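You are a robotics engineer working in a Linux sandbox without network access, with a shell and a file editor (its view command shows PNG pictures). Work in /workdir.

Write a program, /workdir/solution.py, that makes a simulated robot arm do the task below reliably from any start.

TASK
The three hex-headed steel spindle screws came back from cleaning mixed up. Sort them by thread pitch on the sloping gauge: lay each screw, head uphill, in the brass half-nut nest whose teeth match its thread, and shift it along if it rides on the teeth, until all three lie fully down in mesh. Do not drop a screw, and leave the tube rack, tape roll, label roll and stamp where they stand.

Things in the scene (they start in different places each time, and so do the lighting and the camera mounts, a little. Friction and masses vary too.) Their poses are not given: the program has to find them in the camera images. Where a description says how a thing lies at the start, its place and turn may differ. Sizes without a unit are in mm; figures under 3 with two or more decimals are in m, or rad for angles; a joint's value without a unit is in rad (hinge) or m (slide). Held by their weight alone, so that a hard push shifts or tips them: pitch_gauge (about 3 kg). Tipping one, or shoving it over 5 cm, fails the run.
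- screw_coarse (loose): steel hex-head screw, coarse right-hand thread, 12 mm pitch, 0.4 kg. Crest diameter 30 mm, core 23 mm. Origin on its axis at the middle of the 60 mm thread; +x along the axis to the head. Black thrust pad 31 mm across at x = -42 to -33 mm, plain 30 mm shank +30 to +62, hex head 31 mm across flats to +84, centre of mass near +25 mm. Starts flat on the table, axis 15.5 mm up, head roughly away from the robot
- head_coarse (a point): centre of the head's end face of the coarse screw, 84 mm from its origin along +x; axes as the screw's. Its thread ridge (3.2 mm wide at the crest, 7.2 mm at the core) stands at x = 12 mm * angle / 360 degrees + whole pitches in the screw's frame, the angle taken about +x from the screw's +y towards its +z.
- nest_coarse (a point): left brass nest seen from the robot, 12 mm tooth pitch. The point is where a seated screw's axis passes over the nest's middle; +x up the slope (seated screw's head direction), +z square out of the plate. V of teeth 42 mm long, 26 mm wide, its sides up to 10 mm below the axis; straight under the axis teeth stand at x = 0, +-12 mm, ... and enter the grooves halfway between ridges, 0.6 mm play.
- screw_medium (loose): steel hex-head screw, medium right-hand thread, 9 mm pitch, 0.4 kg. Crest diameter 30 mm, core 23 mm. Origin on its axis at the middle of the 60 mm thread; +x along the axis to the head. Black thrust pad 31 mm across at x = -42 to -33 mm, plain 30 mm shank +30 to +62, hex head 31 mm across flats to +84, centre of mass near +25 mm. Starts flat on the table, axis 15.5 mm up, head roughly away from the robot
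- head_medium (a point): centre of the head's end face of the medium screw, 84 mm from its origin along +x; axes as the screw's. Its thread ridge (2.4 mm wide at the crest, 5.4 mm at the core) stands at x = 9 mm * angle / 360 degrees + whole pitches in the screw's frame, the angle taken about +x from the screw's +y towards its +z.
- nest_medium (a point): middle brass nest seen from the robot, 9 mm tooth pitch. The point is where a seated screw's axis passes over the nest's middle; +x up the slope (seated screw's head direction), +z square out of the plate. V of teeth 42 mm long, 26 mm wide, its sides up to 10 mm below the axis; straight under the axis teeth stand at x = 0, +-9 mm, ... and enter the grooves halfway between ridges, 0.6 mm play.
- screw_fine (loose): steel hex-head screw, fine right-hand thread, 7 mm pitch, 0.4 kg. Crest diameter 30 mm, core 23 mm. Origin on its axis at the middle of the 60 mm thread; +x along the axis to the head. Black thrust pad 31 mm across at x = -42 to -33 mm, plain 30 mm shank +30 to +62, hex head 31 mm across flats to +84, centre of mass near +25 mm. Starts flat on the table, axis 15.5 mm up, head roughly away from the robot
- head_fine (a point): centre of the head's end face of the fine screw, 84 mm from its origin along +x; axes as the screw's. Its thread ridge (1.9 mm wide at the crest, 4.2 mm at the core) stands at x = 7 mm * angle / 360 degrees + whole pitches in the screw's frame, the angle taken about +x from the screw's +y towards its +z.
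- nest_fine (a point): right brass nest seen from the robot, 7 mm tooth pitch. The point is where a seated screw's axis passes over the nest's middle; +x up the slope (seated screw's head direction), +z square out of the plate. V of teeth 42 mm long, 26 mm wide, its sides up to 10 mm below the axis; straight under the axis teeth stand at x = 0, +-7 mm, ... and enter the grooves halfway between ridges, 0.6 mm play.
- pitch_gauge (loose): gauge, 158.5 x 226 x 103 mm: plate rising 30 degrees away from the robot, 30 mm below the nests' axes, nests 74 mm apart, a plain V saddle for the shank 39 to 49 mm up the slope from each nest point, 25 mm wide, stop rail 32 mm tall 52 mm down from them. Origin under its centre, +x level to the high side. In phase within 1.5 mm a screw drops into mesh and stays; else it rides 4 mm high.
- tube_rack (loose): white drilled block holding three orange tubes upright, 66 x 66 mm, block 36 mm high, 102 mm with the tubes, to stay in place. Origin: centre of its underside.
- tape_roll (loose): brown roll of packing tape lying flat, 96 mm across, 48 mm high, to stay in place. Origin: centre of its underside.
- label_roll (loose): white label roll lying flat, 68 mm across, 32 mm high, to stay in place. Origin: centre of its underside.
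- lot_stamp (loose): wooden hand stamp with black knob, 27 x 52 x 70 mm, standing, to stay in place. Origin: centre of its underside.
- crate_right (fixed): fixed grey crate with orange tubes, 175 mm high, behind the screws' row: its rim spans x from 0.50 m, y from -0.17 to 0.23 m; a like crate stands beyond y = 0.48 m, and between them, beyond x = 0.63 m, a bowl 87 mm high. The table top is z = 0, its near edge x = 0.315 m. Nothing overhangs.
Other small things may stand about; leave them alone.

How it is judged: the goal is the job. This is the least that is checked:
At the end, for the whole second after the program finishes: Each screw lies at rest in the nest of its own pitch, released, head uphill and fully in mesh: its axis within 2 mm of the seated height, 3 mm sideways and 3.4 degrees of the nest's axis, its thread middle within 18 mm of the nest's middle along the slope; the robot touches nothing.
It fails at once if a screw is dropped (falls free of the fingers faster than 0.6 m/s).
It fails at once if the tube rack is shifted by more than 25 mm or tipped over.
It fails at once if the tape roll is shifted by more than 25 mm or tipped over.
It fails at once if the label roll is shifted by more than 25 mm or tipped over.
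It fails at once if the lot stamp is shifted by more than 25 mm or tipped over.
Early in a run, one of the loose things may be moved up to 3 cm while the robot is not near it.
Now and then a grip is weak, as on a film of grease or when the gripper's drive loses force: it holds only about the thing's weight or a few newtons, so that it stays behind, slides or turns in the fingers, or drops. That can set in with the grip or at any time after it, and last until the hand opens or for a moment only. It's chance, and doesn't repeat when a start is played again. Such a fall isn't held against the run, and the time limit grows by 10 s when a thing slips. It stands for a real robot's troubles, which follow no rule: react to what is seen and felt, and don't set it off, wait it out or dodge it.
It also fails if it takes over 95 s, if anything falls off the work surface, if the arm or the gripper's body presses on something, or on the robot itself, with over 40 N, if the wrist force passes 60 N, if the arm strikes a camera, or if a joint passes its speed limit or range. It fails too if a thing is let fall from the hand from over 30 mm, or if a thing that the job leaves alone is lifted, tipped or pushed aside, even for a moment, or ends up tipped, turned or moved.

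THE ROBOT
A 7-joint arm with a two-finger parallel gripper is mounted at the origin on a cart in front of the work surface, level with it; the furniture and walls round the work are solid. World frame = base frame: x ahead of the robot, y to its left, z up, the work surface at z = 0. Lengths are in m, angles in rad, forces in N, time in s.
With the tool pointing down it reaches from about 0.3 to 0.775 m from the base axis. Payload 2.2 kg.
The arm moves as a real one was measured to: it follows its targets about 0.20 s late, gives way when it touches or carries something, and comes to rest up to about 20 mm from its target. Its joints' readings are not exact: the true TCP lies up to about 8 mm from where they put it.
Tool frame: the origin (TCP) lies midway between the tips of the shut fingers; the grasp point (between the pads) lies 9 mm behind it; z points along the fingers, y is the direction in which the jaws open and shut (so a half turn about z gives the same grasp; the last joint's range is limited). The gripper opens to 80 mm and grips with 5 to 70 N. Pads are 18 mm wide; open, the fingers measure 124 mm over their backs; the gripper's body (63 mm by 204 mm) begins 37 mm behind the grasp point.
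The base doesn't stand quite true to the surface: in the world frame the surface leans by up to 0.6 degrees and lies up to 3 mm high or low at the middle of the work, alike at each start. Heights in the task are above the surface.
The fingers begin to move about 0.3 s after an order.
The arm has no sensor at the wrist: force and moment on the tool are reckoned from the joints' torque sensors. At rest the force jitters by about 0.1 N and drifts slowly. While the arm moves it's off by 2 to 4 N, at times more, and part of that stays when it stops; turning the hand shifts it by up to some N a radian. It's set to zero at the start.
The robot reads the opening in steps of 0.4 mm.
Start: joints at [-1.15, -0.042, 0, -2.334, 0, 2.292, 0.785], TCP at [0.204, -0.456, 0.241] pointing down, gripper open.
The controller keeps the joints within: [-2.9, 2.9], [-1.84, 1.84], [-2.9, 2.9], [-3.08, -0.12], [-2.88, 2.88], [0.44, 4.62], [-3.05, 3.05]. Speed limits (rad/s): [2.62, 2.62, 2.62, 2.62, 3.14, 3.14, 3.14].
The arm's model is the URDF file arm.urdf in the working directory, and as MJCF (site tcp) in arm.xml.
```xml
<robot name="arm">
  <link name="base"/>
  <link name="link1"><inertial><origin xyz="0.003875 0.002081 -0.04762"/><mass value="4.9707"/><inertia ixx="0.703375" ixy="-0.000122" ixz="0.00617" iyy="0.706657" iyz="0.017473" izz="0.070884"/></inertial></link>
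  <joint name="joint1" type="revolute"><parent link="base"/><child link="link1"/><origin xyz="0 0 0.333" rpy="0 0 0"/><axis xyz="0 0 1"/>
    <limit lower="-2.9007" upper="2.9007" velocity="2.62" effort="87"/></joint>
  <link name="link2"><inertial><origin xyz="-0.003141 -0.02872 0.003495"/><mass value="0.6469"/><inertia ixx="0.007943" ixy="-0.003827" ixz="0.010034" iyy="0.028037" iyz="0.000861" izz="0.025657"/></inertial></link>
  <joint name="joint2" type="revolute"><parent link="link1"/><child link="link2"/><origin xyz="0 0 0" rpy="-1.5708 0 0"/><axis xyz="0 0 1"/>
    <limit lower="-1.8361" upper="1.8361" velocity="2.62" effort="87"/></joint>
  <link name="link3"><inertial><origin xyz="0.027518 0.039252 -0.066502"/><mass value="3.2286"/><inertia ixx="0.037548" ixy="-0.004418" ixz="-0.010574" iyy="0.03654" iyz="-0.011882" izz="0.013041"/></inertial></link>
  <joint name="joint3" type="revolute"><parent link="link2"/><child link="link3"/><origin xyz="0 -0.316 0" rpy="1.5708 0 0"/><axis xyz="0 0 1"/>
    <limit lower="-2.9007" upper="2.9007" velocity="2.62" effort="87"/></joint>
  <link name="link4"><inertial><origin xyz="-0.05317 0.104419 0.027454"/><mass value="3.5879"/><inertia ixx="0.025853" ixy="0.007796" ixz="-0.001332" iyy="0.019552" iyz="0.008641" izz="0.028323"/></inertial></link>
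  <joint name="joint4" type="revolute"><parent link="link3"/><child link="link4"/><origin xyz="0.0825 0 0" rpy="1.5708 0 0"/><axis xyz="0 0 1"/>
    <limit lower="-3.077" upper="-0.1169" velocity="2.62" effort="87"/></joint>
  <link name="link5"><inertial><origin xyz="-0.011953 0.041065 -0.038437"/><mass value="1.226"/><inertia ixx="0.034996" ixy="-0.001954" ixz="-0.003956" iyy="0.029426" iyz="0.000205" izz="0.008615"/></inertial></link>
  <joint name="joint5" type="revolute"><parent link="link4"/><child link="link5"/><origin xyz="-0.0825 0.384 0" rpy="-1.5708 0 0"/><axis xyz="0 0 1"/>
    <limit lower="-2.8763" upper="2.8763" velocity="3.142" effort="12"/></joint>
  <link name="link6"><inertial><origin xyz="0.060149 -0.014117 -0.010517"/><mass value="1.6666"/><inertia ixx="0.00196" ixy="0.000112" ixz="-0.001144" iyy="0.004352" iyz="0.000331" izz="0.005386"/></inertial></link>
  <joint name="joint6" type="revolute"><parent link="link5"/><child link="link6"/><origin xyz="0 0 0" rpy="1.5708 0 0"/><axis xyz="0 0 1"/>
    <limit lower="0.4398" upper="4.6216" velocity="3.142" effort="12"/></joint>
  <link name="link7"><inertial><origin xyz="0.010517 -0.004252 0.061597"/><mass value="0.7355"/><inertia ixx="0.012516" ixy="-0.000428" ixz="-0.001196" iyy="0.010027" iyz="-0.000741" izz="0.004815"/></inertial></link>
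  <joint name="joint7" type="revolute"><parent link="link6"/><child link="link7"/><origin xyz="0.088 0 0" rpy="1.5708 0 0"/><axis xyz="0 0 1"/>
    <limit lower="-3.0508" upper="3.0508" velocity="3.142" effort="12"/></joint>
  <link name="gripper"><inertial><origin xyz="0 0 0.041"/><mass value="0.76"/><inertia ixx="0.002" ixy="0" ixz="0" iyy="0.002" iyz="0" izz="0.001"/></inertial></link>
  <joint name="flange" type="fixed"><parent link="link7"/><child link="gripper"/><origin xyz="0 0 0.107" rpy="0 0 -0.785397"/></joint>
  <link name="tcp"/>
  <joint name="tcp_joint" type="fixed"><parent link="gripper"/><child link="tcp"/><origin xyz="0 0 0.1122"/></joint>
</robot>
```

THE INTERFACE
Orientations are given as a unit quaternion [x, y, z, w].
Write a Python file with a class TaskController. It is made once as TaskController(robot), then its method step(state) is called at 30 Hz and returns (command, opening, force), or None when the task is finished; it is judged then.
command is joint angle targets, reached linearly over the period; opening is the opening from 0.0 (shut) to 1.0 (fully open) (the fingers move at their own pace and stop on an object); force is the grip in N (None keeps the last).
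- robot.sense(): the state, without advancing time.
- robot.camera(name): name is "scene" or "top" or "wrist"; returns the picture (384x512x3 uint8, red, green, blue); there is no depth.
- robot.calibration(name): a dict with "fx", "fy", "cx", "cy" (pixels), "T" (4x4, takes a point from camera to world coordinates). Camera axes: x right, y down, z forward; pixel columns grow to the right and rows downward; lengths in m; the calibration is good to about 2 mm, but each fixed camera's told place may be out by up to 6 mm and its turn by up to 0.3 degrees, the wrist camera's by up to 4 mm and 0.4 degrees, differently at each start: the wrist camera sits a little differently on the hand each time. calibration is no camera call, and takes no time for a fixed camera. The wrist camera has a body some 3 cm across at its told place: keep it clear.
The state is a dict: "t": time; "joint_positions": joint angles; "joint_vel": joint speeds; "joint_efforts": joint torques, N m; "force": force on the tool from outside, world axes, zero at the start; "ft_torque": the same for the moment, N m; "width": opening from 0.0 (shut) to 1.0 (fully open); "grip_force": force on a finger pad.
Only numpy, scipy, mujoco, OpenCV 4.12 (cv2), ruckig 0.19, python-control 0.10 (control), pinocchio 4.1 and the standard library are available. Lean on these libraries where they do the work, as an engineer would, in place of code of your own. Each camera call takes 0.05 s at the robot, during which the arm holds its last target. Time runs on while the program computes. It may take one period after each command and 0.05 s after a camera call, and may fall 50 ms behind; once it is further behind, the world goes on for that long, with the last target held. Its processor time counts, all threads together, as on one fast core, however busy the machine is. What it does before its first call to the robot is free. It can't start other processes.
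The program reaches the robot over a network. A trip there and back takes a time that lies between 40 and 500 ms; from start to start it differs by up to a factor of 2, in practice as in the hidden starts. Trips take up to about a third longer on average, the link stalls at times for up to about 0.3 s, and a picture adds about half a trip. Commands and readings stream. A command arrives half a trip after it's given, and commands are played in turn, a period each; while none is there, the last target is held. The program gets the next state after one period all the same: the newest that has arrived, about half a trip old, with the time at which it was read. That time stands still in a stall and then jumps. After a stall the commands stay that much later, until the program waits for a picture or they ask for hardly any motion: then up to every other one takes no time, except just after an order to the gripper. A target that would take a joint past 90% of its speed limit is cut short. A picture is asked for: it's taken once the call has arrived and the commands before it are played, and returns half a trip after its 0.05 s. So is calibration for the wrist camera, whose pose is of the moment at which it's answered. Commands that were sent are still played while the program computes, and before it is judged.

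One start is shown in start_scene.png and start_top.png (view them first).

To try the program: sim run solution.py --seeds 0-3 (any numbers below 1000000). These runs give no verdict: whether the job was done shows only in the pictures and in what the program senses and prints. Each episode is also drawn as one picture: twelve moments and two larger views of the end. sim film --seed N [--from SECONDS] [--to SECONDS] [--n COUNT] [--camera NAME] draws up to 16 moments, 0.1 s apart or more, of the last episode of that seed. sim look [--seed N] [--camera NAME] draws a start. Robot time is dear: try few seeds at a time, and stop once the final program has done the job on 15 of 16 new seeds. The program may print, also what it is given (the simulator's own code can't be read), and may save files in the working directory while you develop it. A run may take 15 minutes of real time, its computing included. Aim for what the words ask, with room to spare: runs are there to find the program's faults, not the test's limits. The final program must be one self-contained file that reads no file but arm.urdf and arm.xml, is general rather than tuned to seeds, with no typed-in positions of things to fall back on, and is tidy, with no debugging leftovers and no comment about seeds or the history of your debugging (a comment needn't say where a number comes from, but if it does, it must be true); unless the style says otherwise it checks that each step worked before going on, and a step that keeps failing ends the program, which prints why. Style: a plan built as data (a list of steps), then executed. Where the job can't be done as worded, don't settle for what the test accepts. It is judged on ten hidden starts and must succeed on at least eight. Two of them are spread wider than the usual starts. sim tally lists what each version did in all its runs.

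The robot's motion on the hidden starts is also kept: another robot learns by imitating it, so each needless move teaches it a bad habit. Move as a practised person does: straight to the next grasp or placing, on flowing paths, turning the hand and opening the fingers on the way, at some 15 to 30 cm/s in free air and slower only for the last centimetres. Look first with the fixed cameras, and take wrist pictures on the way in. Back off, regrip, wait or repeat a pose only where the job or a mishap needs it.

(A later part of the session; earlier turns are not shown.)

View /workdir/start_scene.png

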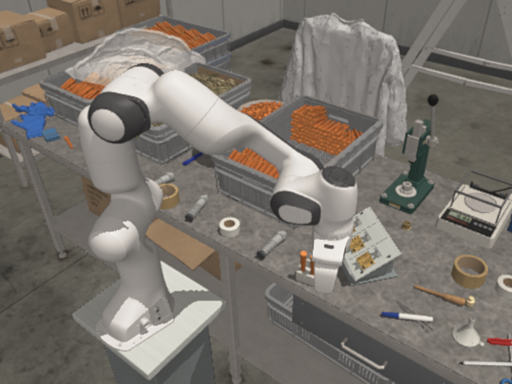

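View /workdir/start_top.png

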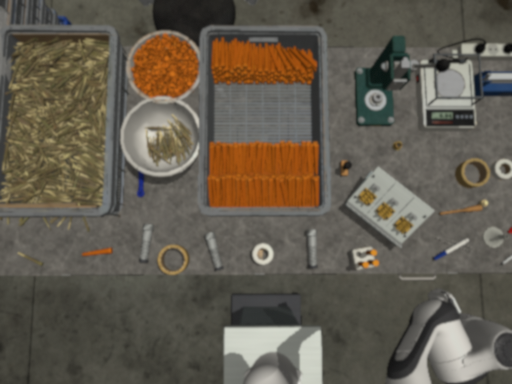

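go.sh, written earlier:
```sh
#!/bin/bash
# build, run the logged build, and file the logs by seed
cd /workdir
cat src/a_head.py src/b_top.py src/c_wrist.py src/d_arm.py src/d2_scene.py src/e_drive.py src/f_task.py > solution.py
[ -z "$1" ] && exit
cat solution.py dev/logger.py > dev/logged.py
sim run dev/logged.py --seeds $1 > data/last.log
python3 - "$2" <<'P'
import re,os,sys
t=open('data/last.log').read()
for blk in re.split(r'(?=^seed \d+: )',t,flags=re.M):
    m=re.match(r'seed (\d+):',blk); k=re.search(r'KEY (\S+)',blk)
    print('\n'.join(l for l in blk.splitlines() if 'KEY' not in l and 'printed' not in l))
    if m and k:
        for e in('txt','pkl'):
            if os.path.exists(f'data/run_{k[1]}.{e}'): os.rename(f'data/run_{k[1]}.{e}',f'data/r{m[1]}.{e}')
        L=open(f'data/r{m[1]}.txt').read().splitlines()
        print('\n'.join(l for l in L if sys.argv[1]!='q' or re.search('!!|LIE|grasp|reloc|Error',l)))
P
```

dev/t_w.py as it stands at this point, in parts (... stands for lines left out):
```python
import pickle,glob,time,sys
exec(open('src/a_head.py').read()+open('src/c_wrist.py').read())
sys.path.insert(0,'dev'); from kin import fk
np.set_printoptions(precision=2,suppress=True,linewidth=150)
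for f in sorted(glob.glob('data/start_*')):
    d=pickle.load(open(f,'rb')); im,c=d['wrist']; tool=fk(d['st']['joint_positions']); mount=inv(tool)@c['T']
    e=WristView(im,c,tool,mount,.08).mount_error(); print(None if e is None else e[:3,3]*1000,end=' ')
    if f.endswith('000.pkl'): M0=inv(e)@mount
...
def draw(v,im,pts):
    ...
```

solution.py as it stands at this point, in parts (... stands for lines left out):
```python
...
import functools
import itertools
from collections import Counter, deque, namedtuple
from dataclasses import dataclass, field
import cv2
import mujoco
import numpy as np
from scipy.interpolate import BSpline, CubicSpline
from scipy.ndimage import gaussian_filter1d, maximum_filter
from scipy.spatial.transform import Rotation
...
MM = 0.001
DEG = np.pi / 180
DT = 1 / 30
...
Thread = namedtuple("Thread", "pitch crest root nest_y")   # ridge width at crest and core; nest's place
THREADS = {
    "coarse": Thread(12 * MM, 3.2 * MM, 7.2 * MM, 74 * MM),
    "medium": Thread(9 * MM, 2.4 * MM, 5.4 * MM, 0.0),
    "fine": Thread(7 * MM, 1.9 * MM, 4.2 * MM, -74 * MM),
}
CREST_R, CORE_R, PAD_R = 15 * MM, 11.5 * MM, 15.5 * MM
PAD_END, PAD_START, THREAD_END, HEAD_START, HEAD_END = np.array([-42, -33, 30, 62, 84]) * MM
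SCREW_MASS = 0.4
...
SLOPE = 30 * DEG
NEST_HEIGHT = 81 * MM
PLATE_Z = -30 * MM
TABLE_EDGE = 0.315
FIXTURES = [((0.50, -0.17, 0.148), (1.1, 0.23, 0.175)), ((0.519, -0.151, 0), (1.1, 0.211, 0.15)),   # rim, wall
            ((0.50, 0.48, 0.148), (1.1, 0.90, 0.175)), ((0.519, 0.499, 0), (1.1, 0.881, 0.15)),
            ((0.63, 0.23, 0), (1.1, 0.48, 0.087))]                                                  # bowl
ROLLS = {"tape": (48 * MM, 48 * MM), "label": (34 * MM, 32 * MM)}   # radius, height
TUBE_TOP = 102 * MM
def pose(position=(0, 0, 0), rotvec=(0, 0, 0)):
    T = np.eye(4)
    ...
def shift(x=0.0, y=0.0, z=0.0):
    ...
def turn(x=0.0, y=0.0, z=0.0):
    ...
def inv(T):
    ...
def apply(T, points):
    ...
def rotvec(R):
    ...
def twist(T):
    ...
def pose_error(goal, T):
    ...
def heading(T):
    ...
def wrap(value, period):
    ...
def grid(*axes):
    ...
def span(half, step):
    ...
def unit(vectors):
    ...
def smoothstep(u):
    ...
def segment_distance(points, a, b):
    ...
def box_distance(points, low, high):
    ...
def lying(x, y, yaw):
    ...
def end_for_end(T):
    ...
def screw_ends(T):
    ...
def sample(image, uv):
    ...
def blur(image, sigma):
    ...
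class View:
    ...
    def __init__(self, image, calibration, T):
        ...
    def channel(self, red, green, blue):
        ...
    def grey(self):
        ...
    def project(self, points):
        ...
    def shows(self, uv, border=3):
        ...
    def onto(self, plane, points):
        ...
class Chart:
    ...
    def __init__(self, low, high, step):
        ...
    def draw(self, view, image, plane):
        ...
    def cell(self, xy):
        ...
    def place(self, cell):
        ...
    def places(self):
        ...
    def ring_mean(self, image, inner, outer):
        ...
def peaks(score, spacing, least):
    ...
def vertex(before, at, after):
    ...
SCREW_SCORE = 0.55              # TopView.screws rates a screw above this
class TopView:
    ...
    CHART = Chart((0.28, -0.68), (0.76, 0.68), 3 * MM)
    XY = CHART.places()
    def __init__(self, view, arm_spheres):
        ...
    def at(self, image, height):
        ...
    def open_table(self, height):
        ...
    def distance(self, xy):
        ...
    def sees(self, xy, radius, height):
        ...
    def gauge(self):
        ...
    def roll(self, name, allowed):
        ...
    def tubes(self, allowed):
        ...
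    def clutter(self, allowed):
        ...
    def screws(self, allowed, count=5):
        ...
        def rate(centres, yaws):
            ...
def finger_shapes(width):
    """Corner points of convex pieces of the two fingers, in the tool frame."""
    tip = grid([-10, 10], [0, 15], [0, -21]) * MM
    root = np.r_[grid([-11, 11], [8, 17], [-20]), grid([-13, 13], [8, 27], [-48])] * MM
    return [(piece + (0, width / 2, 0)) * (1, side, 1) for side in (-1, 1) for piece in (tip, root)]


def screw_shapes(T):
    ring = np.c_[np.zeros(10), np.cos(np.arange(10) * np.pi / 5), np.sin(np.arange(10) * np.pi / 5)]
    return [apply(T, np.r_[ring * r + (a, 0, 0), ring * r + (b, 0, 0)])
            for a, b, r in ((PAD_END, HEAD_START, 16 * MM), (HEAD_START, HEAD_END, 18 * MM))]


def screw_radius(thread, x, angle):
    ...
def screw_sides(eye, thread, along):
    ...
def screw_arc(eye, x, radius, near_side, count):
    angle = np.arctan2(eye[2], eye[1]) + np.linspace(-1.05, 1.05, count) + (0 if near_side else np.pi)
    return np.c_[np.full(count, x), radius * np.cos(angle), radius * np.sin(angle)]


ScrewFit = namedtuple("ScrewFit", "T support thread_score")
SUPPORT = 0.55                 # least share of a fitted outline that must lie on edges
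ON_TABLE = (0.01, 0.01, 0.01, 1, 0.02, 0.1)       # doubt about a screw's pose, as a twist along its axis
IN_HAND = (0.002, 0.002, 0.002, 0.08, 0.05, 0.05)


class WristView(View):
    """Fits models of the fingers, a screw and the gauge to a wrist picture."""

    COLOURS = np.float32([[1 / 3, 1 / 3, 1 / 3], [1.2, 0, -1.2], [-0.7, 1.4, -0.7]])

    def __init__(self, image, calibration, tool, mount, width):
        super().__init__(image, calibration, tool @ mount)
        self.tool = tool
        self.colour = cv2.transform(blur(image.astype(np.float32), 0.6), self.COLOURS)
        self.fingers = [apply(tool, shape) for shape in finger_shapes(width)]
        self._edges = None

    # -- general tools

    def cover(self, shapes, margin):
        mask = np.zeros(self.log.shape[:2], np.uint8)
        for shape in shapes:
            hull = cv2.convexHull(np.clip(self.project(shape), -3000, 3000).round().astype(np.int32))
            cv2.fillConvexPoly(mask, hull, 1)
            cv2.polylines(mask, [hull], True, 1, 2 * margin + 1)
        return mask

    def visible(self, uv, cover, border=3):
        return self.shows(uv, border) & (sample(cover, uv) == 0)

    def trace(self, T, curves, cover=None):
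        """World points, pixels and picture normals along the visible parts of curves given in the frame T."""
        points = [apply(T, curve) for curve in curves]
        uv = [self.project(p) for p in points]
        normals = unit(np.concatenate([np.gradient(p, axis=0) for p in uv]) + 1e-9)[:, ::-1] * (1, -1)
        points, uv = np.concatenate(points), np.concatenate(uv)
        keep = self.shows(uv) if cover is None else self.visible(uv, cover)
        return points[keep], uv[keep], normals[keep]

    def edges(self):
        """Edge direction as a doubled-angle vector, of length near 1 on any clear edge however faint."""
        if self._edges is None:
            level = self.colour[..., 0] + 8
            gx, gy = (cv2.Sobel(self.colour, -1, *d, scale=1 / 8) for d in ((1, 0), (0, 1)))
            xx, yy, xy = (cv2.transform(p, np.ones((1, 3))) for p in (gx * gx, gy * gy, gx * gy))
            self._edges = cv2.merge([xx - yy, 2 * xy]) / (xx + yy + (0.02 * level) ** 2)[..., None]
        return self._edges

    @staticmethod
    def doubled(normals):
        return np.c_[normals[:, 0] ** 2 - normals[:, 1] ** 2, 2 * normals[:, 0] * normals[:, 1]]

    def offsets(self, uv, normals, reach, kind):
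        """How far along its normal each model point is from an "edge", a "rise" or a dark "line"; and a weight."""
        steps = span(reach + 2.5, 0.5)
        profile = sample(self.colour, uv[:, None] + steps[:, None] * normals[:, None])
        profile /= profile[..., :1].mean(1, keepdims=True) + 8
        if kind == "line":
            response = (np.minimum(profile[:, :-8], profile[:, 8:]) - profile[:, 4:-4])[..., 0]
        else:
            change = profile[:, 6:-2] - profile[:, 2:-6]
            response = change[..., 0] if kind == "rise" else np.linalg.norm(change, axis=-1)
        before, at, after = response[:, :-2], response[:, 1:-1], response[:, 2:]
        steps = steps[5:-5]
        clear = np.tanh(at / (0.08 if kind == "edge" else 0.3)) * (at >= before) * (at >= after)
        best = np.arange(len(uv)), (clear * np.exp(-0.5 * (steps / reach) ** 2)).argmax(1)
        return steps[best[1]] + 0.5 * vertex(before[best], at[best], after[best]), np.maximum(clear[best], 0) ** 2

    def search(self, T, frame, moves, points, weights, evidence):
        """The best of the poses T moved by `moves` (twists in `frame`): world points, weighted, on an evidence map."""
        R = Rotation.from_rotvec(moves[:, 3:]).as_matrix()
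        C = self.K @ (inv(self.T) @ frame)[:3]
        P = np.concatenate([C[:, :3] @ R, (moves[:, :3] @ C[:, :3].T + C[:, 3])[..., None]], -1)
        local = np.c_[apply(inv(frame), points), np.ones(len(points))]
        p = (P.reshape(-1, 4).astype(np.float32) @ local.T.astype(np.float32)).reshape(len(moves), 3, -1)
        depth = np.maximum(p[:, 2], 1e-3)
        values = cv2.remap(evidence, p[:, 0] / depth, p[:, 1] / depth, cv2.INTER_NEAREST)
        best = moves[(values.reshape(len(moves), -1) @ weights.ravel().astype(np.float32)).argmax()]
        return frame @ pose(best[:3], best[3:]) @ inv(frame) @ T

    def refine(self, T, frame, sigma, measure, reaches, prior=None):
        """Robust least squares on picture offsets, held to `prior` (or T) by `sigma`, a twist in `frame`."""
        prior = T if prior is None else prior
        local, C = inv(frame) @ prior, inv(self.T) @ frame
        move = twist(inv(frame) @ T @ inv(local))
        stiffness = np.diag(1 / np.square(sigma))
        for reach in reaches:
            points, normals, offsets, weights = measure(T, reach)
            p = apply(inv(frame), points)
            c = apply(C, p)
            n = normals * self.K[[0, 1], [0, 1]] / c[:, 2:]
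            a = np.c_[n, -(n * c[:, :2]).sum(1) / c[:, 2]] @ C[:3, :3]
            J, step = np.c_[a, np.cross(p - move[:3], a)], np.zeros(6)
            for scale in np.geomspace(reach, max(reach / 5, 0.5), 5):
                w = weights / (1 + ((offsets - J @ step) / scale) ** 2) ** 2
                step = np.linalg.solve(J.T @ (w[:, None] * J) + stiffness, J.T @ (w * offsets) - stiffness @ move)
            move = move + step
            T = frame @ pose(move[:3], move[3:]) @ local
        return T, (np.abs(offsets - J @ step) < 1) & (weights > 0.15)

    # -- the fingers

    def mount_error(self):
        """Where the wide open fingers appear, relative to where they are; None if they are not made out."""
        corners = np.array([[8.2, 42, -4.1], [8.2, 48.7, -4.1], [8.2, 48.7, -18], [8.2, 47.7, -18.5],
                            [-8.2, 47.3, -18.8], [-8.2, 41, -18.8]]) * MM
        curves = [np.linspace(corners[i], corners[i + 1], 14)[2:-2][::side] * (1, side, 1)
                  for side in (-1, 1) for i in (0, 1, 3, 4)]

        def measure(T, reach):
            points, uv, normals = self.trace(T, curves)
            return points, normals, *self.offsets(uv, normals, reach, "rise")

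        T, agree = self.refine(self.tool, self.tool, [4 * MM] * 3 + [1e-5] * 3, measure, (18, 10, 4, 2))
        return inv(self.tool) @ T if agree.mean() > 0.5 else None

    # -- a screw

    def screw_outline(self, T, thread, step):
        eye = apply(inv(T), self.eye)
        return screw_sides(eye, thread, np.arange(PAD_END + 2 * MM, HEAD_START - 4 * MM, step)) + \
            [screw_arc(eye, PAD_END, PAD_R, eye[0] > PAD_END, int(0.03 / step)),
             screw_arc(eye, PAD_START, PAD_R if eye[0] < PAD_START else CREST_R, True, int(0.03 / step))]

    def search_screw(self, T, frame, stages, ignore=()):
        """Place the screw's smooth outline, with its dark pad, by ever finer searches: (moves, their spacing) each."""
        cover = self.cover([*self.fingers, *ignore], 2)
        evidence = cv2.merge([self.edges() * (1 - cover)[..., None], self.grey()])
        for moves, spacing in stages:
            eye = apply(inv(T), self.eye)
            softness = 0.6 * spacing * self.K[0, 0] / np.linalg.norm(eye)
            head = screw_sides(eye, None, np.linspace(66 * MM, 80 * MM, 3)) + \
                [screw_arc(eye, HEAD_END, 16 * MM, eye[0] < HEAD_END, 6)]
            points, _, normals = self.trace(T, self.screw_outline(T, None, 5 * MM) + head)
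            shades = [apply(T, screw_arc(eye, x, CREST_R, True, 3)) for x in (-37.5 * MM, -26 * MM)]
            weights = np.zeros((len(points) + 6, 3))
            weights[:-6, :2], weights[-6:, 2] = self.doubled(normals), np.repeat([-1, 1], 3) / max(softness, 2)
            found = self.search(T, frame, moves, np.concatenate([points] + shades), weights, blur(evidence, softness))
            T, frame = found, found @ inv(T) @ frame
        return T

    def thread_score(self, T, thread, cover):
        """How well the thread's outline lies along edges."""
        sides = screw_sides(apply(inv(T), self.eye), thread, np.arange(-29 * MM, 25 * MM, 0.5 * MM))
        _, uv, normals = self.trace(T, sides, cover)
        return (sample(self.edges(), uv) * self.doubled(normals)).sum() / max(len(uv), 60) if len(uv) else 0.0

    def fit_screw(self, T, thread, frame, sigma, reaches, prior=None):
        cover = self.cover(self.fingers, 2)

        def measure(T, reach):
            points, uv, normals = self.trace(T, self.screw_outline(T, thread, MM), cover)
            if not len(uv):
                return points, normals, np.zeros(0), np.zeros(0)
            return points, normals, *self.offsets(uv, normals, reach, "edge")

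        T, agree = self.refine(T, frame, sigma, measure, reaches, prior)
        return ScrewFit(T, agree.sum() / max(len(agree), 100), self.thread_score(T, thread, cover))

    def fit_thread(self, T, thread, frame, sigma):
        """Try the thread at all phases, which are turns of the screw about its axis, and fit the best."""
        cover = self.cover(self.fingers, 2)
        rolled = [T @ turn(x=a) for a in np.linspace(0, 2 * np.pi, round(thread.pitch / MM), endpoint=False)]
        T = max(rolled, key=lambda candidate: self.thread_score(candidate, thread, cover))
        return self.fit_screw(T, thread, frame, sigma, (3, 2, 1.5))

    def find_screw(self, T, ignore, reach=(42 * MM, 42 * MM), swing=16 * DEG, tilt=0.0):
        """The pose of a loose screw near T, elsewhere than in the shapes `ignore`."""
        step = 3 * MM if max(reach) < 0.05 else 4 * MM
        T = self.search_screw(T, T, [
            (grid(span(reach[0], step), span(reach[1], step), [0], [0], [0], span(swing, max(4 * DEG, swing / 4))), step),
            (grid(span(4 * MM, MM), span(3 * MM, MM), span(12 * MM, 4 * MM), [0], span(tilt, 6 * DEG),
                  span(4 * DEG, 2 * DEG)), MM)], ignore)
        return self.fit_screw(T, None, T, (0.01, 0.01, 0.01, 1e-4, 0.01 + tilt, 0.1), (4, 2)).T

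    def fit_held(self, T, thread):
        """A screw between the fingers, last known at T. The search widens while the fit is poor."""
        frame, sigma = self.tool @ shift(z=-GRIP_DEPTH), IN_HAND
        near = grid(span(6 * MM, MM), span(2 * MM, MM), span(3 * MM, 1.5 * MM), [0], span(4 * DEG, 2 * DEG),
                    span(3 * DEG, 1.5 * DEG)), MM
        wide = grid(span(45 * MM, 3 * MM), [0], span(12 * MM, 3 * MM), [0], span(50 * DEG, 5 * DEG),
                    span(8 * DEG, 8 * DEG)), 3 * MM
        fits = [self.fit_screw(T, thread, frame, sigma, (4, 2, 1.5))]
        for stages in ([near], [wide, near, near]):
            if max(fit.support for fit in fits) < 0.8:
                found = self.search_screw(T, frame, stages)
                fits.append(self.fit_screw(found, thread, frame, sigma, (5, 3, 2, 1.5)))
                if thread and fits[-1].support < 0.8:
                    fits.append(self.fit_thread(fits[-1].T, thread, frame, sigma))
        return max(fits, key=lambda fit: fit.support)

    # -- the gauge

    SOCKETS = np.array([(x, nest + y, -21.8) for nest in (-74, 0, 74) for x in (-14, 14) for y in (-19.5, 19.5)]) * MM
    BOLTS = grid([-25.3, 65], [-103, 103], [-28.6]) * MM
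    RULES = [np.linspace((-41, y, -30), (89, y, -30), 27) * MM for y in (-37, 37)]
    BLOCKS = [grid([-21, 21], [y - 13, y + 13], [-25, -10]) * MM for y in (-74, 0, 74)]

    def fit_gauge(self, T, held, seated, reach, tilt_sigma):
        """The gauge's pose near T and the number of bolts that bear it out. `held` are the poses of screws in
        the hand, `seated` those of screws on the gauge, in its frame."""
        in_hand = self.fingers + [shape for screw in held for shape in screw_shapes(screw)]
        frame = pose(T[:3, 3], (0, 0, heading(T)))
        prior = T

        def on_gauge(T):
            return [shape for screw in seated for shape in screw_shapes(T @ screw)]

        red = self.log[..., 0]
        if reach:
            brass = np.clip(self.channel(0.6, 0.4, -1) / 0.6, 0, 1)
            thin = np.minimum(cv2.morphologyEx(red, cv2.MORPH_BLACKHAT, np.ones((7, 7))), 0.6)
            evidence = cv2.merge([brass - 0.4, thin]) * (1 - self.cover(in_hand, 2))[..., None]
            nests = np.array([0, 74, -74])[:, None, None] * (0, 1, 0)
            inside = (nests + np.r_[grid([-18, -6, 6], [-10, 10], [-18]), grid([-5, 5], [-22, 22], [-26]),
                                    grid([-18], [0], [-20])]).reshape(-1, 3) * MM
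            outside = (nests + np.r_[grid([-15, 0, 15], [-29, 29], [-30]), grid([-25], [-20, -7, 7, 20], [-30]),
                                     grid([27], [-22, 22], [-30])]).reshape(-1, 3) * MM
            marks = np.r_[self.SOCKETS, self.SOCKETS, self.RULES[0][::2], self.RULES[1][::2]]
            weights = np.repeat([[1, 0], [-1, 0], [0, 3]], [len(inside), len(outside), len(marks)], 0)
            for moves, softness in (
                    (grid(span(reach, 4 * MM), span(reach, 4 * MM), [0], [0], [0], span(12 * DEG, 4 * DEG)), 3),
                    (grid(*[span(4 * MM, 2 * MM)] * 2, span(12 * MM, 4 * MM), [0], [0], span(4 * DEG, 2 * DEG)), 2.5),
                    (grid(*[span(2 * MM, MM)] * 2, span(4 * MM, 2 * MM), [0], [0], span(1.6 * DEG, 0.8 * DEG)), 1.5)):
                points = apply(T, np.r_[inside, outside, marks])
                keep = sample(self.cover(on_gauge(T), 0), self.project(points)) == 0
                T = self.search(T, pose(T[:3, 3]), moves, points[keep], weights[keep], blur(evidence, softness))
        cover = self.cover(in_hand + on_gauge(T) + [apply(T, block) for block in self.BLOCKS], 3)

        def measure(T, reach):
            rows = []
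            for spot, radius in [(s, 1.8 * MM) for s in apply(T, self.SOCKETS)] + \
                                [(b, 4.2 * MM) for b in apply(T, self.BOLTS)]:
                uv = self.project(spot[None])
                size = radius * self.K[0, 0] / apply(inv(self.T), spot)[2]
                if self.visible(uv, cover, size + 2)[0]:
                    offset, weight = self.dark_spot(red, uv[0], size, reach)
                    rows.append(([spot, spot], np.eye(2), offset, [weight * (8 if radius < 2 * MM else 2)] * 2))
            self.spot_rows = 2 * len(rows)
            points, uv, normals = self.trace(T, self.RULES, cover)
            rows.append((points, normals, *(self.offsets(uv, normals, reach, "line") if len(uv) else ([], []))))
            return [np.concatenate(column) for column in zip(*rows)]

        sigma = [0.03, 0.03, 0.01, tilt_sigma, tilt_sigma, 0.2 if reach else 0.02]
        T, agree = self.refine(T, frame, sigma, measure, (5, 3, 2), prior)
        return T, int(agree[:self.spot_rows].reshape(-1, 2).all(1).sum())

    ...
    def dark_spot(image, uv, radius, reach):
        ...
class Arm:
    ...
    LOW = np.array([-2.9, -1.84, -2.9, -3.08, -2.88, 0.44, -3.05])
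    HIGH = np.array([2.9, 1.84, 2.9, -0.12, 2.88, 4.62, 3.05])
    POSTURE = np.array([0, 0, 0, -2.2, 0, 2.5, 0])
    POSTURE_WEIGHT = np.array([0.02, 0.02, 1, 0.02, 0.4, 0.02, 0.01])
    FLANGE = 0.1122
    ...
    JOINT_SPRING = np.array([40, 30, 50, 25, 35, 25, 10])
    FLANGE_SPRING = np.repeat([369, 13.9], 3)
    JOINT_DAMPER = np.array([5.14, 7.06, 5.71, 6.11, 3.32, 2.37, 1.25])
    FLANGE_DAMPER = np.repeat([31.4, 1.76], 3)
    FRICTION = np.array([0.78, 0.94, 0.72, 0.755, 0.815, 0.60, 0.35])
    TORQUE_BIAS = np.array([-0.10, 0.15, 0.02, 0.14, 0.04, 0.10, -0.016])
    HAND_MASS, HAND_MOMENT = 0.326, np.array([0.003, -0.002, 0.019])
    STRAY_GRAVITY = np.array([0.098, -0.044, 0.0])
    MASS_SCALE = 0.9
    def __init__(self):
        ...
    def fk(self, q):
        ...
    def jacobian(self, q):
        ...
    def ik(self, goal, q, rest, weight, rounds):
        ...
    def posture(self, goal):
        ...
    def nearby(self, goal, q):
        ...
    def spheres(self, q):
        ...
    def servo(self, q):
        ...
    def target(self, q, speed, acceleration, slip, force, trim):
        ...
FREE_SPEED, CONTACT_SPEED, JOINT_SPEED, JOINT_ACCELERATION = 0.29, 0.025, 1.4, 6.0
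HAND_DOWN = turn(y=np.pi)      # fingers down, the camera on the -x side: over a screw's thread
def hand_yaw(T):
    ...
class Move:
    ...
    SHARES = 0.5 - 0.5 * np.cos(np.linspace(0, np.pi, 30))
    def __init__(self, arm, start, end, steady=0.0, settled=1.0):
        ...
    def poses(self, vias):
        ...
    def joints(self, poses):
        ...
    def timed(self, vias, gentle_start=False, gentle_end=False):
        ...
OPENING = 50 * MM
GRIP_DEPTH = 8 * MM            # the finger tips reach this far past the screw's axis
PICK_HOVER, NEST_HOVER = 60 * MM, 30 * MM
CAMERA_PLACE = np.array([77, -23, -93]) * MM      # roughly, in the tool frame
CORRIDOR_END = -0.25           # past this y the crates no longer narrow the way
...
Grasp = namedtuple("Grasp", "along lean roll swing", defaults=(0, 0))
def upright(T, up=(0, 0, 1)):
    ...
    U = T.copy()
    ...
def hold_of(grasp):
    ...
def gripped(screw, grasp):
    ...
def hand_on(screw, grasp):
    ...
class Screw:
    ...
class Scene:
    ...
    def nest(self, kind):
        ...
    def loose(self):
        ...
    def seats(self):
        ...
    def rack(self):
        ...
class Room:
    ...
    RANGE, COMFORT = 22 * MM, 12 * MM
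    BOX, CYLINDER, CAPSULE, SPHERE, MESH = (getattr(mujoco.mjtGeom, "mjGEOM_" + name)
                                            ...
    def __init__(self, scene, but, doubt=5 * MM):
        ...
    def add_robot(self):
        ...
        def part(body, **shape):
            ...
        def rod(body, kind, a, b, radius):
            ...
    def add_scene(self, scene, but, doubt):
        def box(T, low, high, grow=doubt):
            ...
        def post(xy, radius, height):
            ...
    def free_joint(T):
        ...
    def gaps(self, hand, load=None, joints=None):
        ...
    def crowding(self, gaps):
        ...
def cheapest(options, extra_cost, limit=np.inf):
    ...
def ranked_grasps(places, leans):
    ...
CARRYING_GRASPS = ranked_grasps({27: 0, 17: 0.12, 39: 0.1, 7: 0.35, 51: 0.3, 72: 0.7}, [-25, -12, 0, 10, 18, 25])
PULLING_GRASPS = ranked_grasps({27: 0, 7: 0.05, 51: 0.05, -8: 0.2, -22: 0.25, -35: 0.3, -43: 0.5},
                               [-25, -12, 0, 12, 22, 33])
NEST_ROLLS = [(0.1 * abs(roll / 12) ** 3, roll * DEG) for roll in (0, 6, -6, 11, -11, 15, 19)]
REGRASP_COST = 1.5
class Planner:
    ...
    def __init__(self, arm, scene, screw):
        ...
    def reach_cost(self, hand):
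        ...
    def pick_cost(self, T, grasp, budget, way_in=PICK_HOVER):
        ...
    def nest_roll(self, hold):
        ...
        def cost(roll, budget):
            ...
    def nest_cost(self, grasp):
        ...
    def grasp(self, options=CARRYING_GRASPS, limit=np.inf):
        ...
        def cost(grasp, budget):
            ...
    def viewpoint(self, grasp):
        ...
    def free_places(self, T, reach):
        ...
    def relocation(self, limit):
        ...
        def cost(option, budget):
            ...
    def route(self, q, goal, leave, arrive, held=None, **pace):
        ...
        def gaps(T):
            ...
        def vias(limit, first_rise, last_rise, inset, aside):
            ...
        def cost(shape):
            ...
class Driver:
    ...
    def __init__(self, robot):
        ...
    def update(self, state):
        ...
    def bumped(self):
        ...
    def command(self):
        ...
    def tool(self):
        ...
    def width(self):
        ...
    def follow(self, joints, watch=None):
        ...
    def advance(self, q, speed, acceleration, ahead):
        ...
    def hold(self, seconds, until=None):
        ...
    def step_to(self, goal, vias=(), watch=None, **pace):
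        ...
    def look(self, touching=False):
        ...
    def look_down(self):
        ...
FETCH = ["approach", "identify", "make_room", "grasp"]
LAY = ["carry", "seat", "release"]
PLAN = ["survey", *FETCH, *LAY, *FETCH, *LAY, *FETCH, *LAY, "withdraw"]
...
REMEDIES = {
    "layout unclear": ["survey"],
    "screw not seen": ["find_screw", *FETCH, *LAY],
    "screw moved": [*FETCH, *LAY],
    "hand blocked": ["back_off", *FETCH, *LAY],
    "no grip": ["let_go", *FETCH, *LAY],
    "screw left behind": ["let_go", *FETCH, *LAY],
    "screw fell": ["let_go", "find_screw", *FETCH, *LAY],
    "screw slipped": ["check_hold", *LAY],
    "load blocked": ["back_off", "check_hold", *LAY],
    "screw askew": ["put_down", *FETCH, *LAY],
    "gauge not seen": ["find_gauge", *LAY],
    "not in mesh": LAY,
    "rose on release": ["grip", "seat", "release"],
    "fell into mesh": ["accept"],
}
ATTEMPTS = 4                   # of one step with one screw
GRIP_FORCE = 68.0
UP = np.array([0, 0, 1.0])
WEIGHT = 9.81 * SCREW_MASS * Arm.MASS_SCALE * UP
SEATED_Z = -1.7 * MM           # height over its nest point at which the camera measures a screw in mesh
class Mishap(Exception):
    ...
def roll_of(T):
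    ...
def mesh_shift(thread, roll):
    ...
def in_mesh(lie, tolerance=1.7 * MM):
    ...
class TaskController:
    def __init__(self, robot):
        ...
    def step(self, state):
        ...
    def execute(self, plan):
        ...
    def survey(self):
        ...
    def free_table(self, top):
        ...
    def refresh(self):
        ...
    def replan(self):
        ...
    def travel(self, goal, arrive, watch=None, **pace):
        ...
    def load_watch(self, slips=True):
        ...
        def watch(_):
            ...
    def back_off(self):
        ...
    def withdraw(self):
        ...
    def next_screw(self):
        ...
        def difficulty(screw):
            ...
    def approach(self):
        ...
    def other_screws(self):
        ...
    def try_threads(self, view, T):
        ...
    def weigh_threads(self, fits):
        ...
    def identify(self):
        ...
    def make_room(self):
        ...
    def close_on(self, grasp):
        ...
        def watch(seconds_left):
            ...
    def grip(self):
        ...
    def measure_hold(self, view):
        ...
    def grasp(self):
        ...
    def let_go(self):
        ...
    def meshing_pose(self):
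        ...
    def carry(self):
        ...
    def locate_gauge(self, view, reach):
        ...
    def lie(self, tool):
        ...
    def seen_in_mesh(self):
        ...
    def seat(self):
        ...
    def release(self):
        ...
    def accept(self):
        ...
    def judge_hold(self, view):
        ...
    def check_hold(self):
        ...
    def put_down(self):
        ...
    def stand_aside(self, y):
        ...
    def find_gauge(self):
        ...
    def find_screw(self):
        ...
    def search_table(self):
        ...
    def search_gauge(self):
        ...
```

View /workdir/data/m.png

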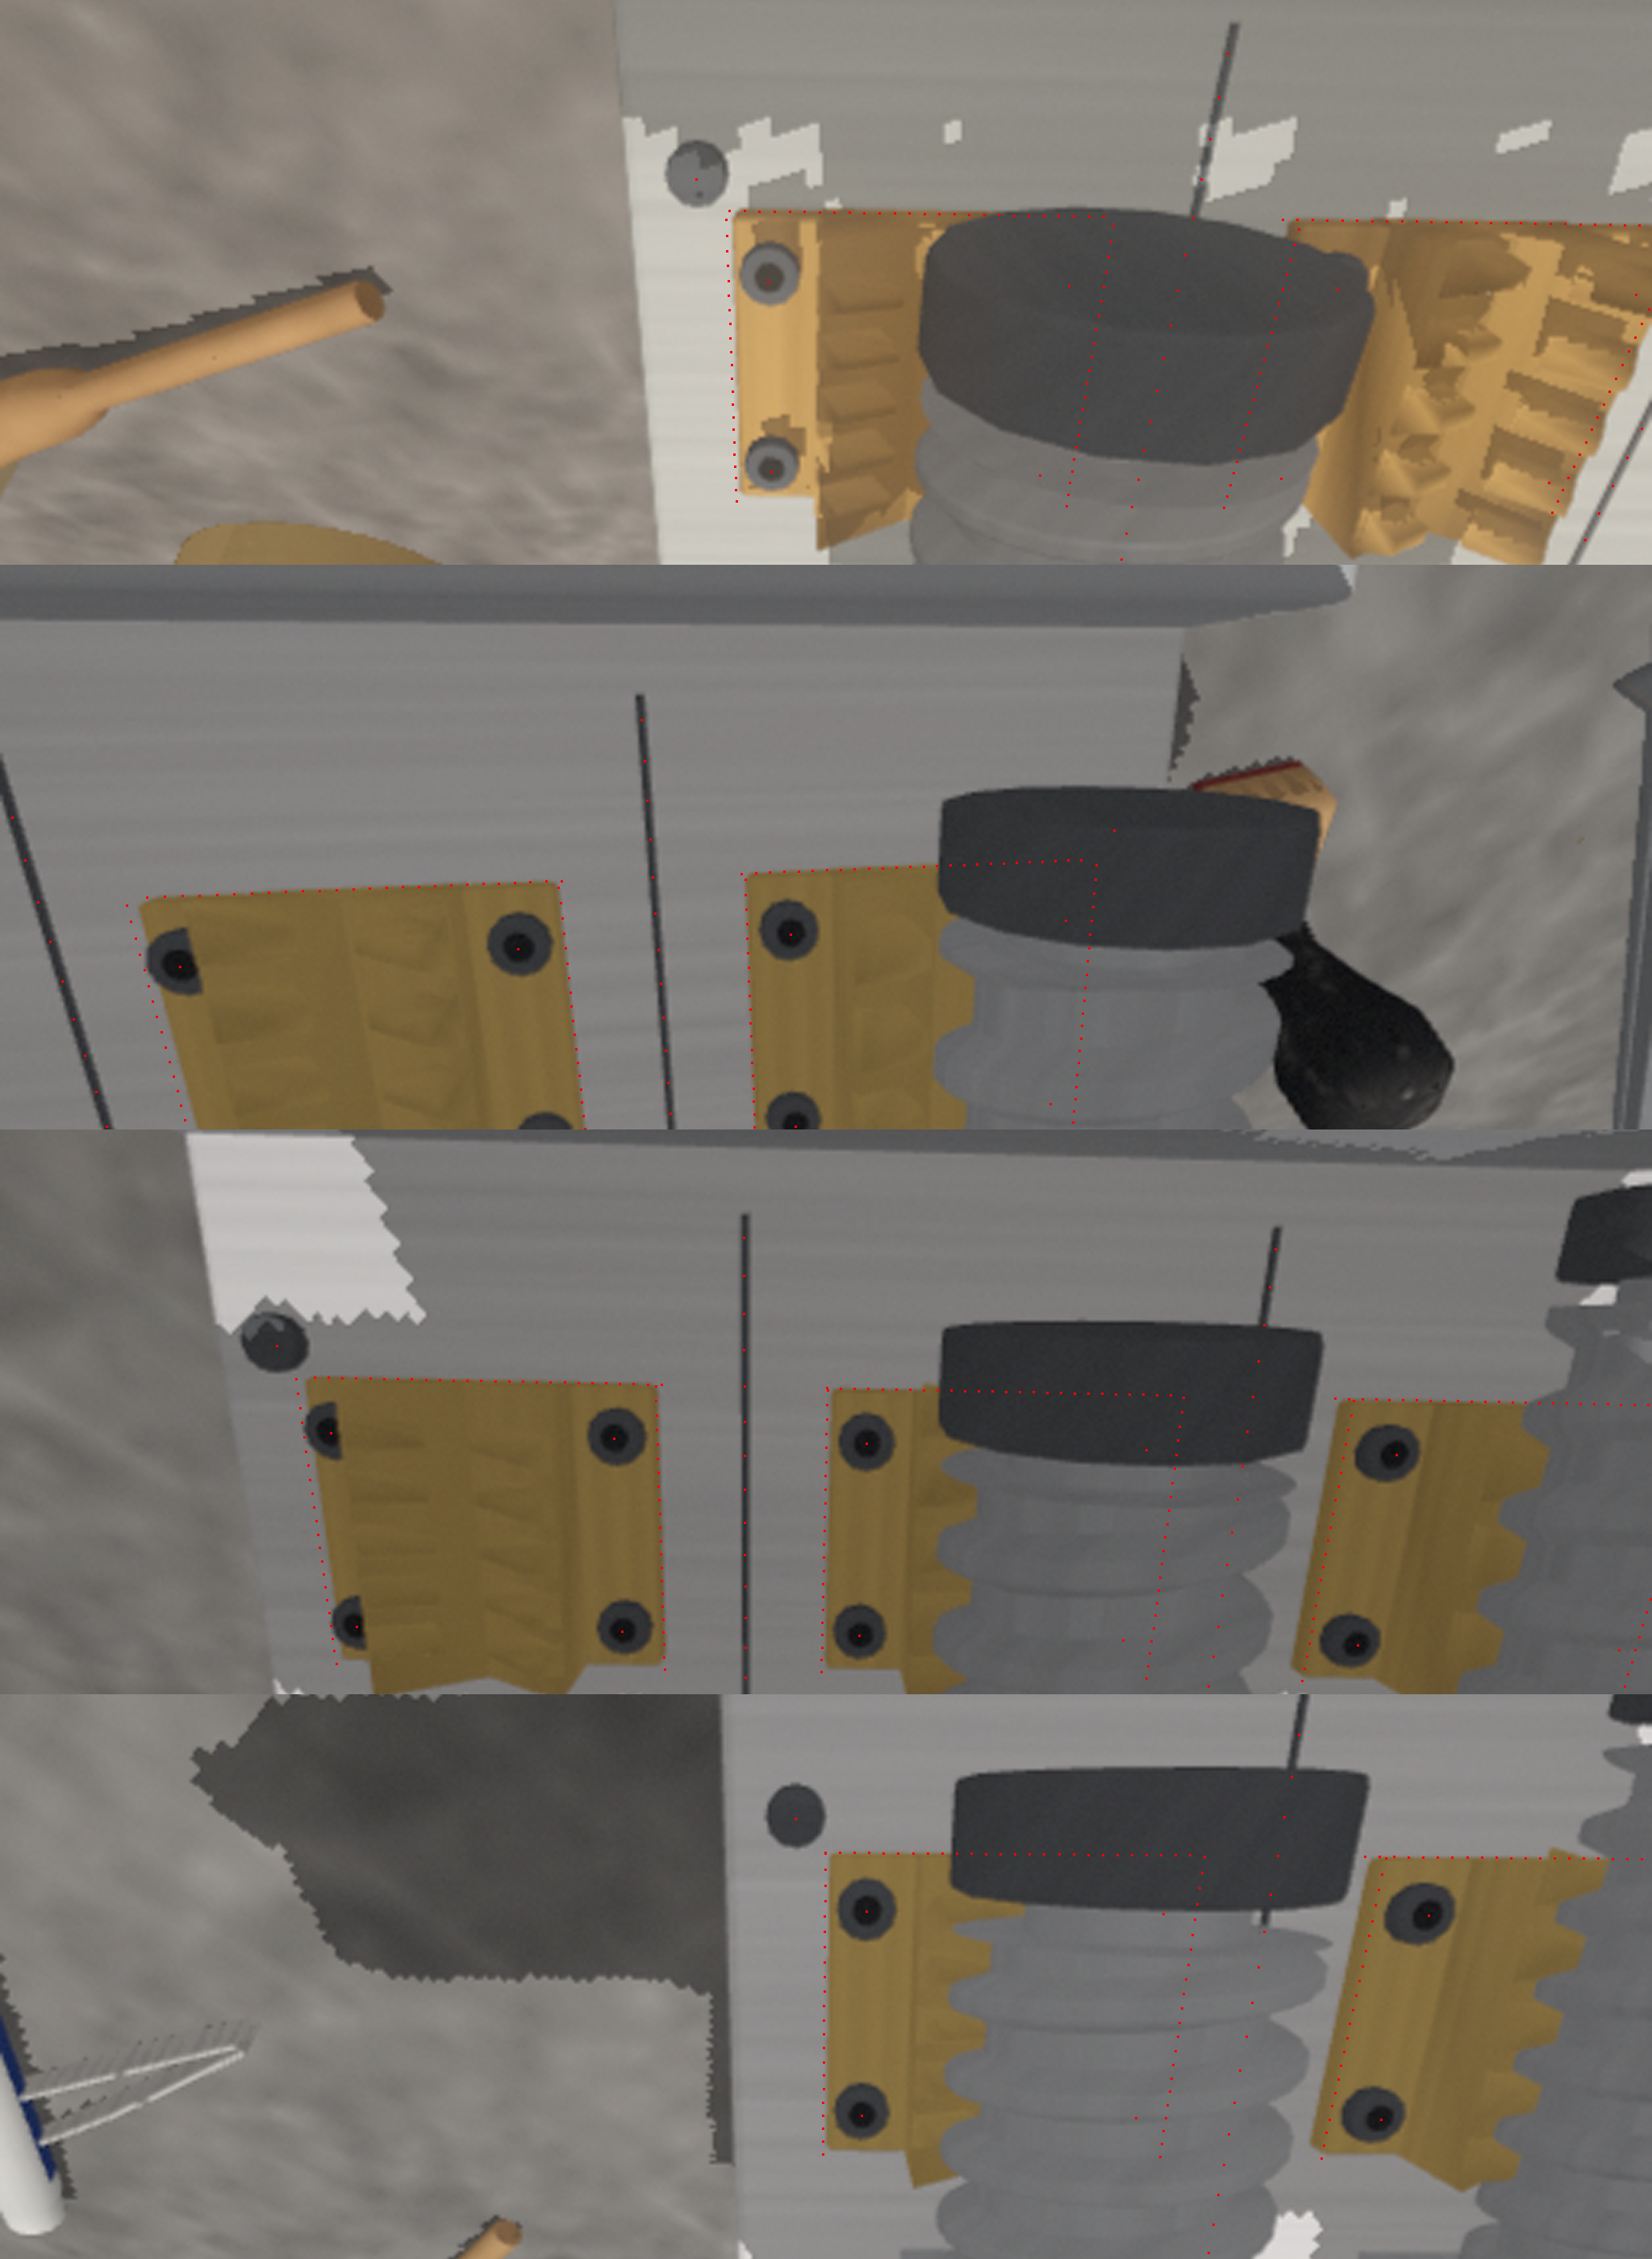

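```bash
cd /workdir && python3 - <<'E'
import re
p='src/c_wrist.py'; s=open(p).read()
old=s[s.index("    def offsets(self"):s.index("        before, at, after = response")]
new='''    def offsets(self, uv, normals, reach, kind):
        """How far along its normal each model point is from an "edge", a "rise" in brightness, the start of
        "brass" or a dark "line"; and a weight."""
        if not len(uv):
            return np.zeros(0), np.zeros(0)
        steps = span(reach + 2.5, 0.5)
        profile = sample(self.colour, uv[:, None] + steps[:, None] * normals[:, None])
        if kind == "brass":
            profile = profile[..., 1:2] / (profile[..., :1] + 8)
        else:
            profile /= profile[..., :1].mean(1, keepdims=True) + 8
        if kind == "line":
            response = (np.minimum(profile[:, :-8], profile[:, 8:]) - profile[:, 4:-4])[..., 0]
        else:
            change = profile[:, 6:-2] - profile[:, 2:-6]
            response = np.linalg.norm(change, axis=-1) if kind == "edge" else change[..., 0]
'''
s=s.replace(old,new)
s=s.replace('''            if not len(uv):
                return points, normals, np.zeros(0), np.zeros(0)
''','')
old=s[s.index("    def fit_gauge(self"):]
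new='''    def search_gauge(self, T, reach, cover, seated):
        """Place the brass blocks and the dark marks by ever finer searches."""
        brass = np.clip(self.channel(0.6, 0.4, -1) / 0.6, 0, 1)
        thin = np.minimum(cv2.morphologyEx(self.log[..., 0], cv2.MORPH_BLACKHAT, np.ones((7, 7))), 0.6)
        evidence = cv2.merge([brass - 0.4, thin]) * (1 - cover)[..., None]
        nests = np.array([0, 74, -74])[:, None, None] * (0, 1, 0)
        inside = (nests + np.r_[grid([-18, -6, 6], [-10, 10], [-18]), grid([-5, 5], [-22, 22], [-26]),
                                grid([-18], [0], [-20])]).reshape(-1, 3) * MM
        outside = (nests + np.r_[grid([-15, 0, 15], [-29, 29], [-30]), grid([-25], [-20, -7, 7, 20], [-30]),
                                 grid([27], [-22, 22], [-30])]).reshape(-1, 3) * MM
        marks = np.r_[self.SOCKETS, self.SOCKETS, self.RULES[0][::2], self.RULES[1][::2]]
        weights = np.repeat([[1, 0], [-1, 0], [0, 3]], [len(inside), len(outside), len(marks)], 0)
        for moves, softness in (
                (grid(span(reach, 4 * MM), span(reach, 4 * MM), [0], [0], [0], span(12 * DEG, 4 * DEG)), 3),
                (grid(*[span(4 * MM, 2 * MM)] * 2, span(12 * MM, 4 * MM), [0], [0], span(4 * DEG, 2 * DEG)), 2.5),
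                (grid(*[span(2 * MM, MM)] * 2, span(4 * MM, 2 * MM), [0], [0], span(1.6 * DEG, 0.8 * DEG)), 1.5)):
            points = apply(T, np.r_[inside, outside, marks])
            keep = sample(self.cover(screw_shapes(*(T @ S for S in seated)), 0), self.project(points)) == 0
            T = self.search(T, pose(T[:3, 3]), moves, points[keep], weights[keep], blur(evidence, softness))
        return T

    def fit_gauge(self, prior, held, seated, reach, tilt_sigma):
        """The gauge's pose within `reach` of `prior`, or None if it is not made out. `held` are the poses of
        screws in the hand, `seated` those of screws on the gauge, in its frame."""
        in_hand = self.fingers + screw_shapes(*held)
        T = self.search_gauge(prior, reach, self.cover(in_hand, 2), seated) if reach else prior
        screws = in_hand + screw_shapes(*(T @ S for S in seated))
        outer, inner = self.cover(screws, 3), self.cover(screws + [apply(T, block) for block in self.BLOCKS], 3)
        spots = [(spot, 1.8 * MM, 8) for spot in self.SOCKETS] + [(spot, 4.2 * MM, 2) for spot in self.BOLTS]

        def measure(T, reach):
            rows = []
            for curves, cover, kind in ((self.RULES, inner, "line"), (self.FRONTS, outer, "brass")):
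                points, uv, normals = self.trace(T, curves, cover)
                rows.append((points, normals, *self.offsets(uv, normals, reach, kind)))
            for spot, radius, weight in spots:
                spot = apply(T, spot)
                uv, size = self.project(spot[None]), radius * self.K[0, 0] / apply(inv(self.T), spot)[2]
                if self.visible(uv, inner, size + 2)[0]:
                    offset, clear = self.dark_spot(uv[0], size, reach)
                    rows.append(([spot, spot], np.eye(2), offset, [weight * clear] * 2))
            return [np.concatenate(column) for column in zip(*rows)]

        sigma = [0.03, 0.03, 0.01, tilt_sigma, tilt_sigma, 0.2 if reach else 0.02]
        T, agree = self.refine(T, pose(T[:3, 3], (0, 0, heading(T))), sigma, measure, (5, 3, 2), prior)
        self.gauge_support = agree.sum(), len(agree)
        return T if agree.sum() > max(0.6 * len(agree), 24) else None

    def dark_spot(self, uv, radius, reach):
        """Offset from uv of the centre of a dark spot of about this radius, and a weight."""
        reach = int(np.ceil(reach)) + 1
        half = reach + int(3 * radius)
        patch = cv2.getRectSubPix(self.log, (2 * half + 1,) * 2, tuple(uv))[..., 0]
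        near = slice(half - reach, half + reach + 1)
        cells, strength = peaks((blur(patch, 1.1 * radius) - blur(patch, 0.6 * radius))[near, near], 3, 0.04)
        return (cells[0] - reach, np.tanh(strength[0] / 0.15)) if len(cells) else (np.zeros(2), 0.0)
'''
s=s.replace(old,new)
s=s.replace('''    BLOCKS = [''','''    FRONTS = [np.linspace((-21, y + 22, -30), (-21, y - 22, -30), 12) * MM for y in (-74, 0, 74)]
    BLOCKS = [''')
s=s.replace('''def screw_shapes(T):
    ring''','''def screw_shapes(*poses):
    """Corner points of convex pieces that cover screws."""
    ring''').replace('''            for a, b, r in ((PAD_END, HEAD_START, 16 * MM), (HEAD_START, HEAD_END, 18 * MM))]''','''            for T in poses for a, b, r in ((PAD_END, HEAD_START, 16 * MM), (HEAD_START, HEAD_END, 18 * MM))]''')
s=s.replace('''    def thread_score(self''','''    def pad_shift(self, T):
        """How far the screw at T must slide along its axis for its pad to lie on a plain dark band."""
        eye, grey, shifts = apply(inv(T), self.eye), blur(self.grey(), 0.6), span(24 * MM, 0.5 * MM)

        def arcs(x, near_side=True):
            return self.project(apply(T, screw_arc(eye, x, PAD_R, near_side, 9) + shifts[:, None, None] * (1, 0, 0)))

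        def step(x, near_side=True):
            return sample(grey, arcs(x + 0.7 * MM, near_side)) - sample(grey, arcs(x - 0.7 * MM, near_side))

        pad = np.array([sample(grey, arcs(x)) for x in np.linspace(PAD_END + MM, PAD_START - MM, 5)])
        steel = np.quantile([sample(grey, arcs(x)) for x in (0, 24 * MM)], 0.3)
        end = np.where((eye[0] > PAD_END + shifts)[:, None], step(PAD_END), step(PAD_END, False))
        score = np.tanh((steel - pad.max(0)) / 0.4) + np.tanh(step(PAD_START) / 0.3) + 0.5 * np.tanh(np.abs(end) / 0.15)
        score = (score * self.shows(arcs(PAD_END))).mean(1)
        self.pad_scores = score
        return shifts[score.argmax()] if score.max() > 0.9 else 0.0

    def thread_score(self''')
open(p,'w').write(s)
E
dev/go.sh; cat > dev/t_g.py <<'E'
import pickle,sys,glob
exec(open('solution.py').read()); np.set_printoptions(precision=1,suppress=True,linewidth=200)
for s in sys.argv[1:]:
  for rec in pickle.load(open(f'data/{s}.pkl','rb'))['pics']:
    v=WristView(*rec['args'])
    for f in rec['fits']:
        if f[0]=='gauge':
            T=v.fit_gauge(*f[1]); old=f[3][0]
            print(s,'%.1f'%rec['t'],rec['step'],v.gauge_support,T is not None and twist(inv(old)@T)*[1e3,1e3,1e3,57,57,57])
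    F=[f for f in rec['fits'] if f[0]!='gauge']
    if F:
        T=max(F,key=lambda f:f[3][2])[3][0]; d=v.pad_shift(T); sc=v.pad_scores; i=sc.argmax()
        print('      pad',s,'%.1f'%rec['t'],rec['step'],'%.1f  %.2f next %.2f'%(d*1000,sc.max(),sc[np.abs(np.arange(len(sc))-i)>6].max()))
E
python3 dev/t_g.py old_r0 old_r1
```

```text
      pad old_r0 4.1 identify -13.5  2.22 next 0.77
      pad old_r0 5.8 grasp -9.5  2.12 next 0.69
      pad old_r0 8.1 identify 0.0  2.19 next 0.74
      pad old_r0 9.7 grasp 0.0  2.27 next 0.77
old_r0 13.1 seat (np.int64(78), 78) [-0. -0.  0.  0.  0.  0.]
      pad old_r0 13.1 seat 0.5  2.23 next 0.49
old_r0 14.5 seat (np.int64(59), 59) [ 0.  0. -0. -0. -0. -0.]
      pad old_r0 14.5 seat 0.0  2.36 next 0.51
old_r0 15.2 release (np.int64(54), 54) [ 0.  0. -0. -0. -0. -0.]
      pad old_r0 15.2 release 0.0  2.36 next 0.54
      pad old_r0 19.7 identify -3.0  1.48 next 0.29
      pad old_r0 21.4 grasp 0.0  1.41 next 0.38
old_r0 25.9 seat (np.int64(63), 65) [ 0.   0.  -0.  -0.  -0.  -0.1]
      pad old_r0 25.9 seat 0.0  2.36 next 0.27
old_r0 27.4 seat (np.int64(66), 71) [-0.  0.  0. -0.  0. -0.]
      pad old_r0 27.4 seat 0.0  2.36 next 0.66
old_r0 28.2 release (np.int64(69), 71) [-0.  0.  0. -0.  0. -0.]
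      pad old_r0 28.2 release 0.0  2.36 next 0.66
      pad old_r0 30.4 identify 0.0  2.17 next 0.94
      pad old_r0 36.6 identify 0.0  2.18 next 0.80
      pad old_r0 39.1 identify 0.0  2.25 next 0.84
      pad old_r0 40.9 grasp 0.0  2.19 next 0.74
old_r0 43.6 seat (np.int64(23), 24) False
      pad old_r0 43.6 seat 0.0  2.36 next 0.37
old_r0 45.1 seat (np.int64(32), 35) [ 0. -0. -0.  0. -0.  0.]
      pad old_r0 45.1 seat 0.0  2.38 next 0.24
old_r0 45.8 release (np.int64(36), 38) [ 0. -0. -0.  0. -0.  0.]
      pad old_r0 45.8 release 0.0  2.38 next 0.19
      pad old_r1 4.4 identify 0.0  1.50 next 0.48
      pad old_r1 6.3 grasp 0.0  2.00 next 0.76
old_r1 10.7 seat (np.int64(44), 47) [-0.2  0.1  0.1 -0.1  0.1  0. ]
      pad old_r1 10.7 seat -0.5  2.07 next 0.77
old_r1 16.1 seat (np.int64(45), 48) [-0.3  0.1  0.1 -0.2  0.1  0.1]
      pad old_r1 16.1 seat -0.5  2.08 next 0.70
old_r1 21.6 seat (np.int64(45), 48) [-0.3  0.1  0.1 -0.2  0.1  0.1]
      pad old_r1 21.6 seat -0.5  2.08 next 0.72
old_r1 27.1 seat (np.int64(45), 48) [-0.2  0.1  0.1 -0.1  0.   0. ]
      pad old_r1 27.1 seat -0.5  2.08 next 0.73
```

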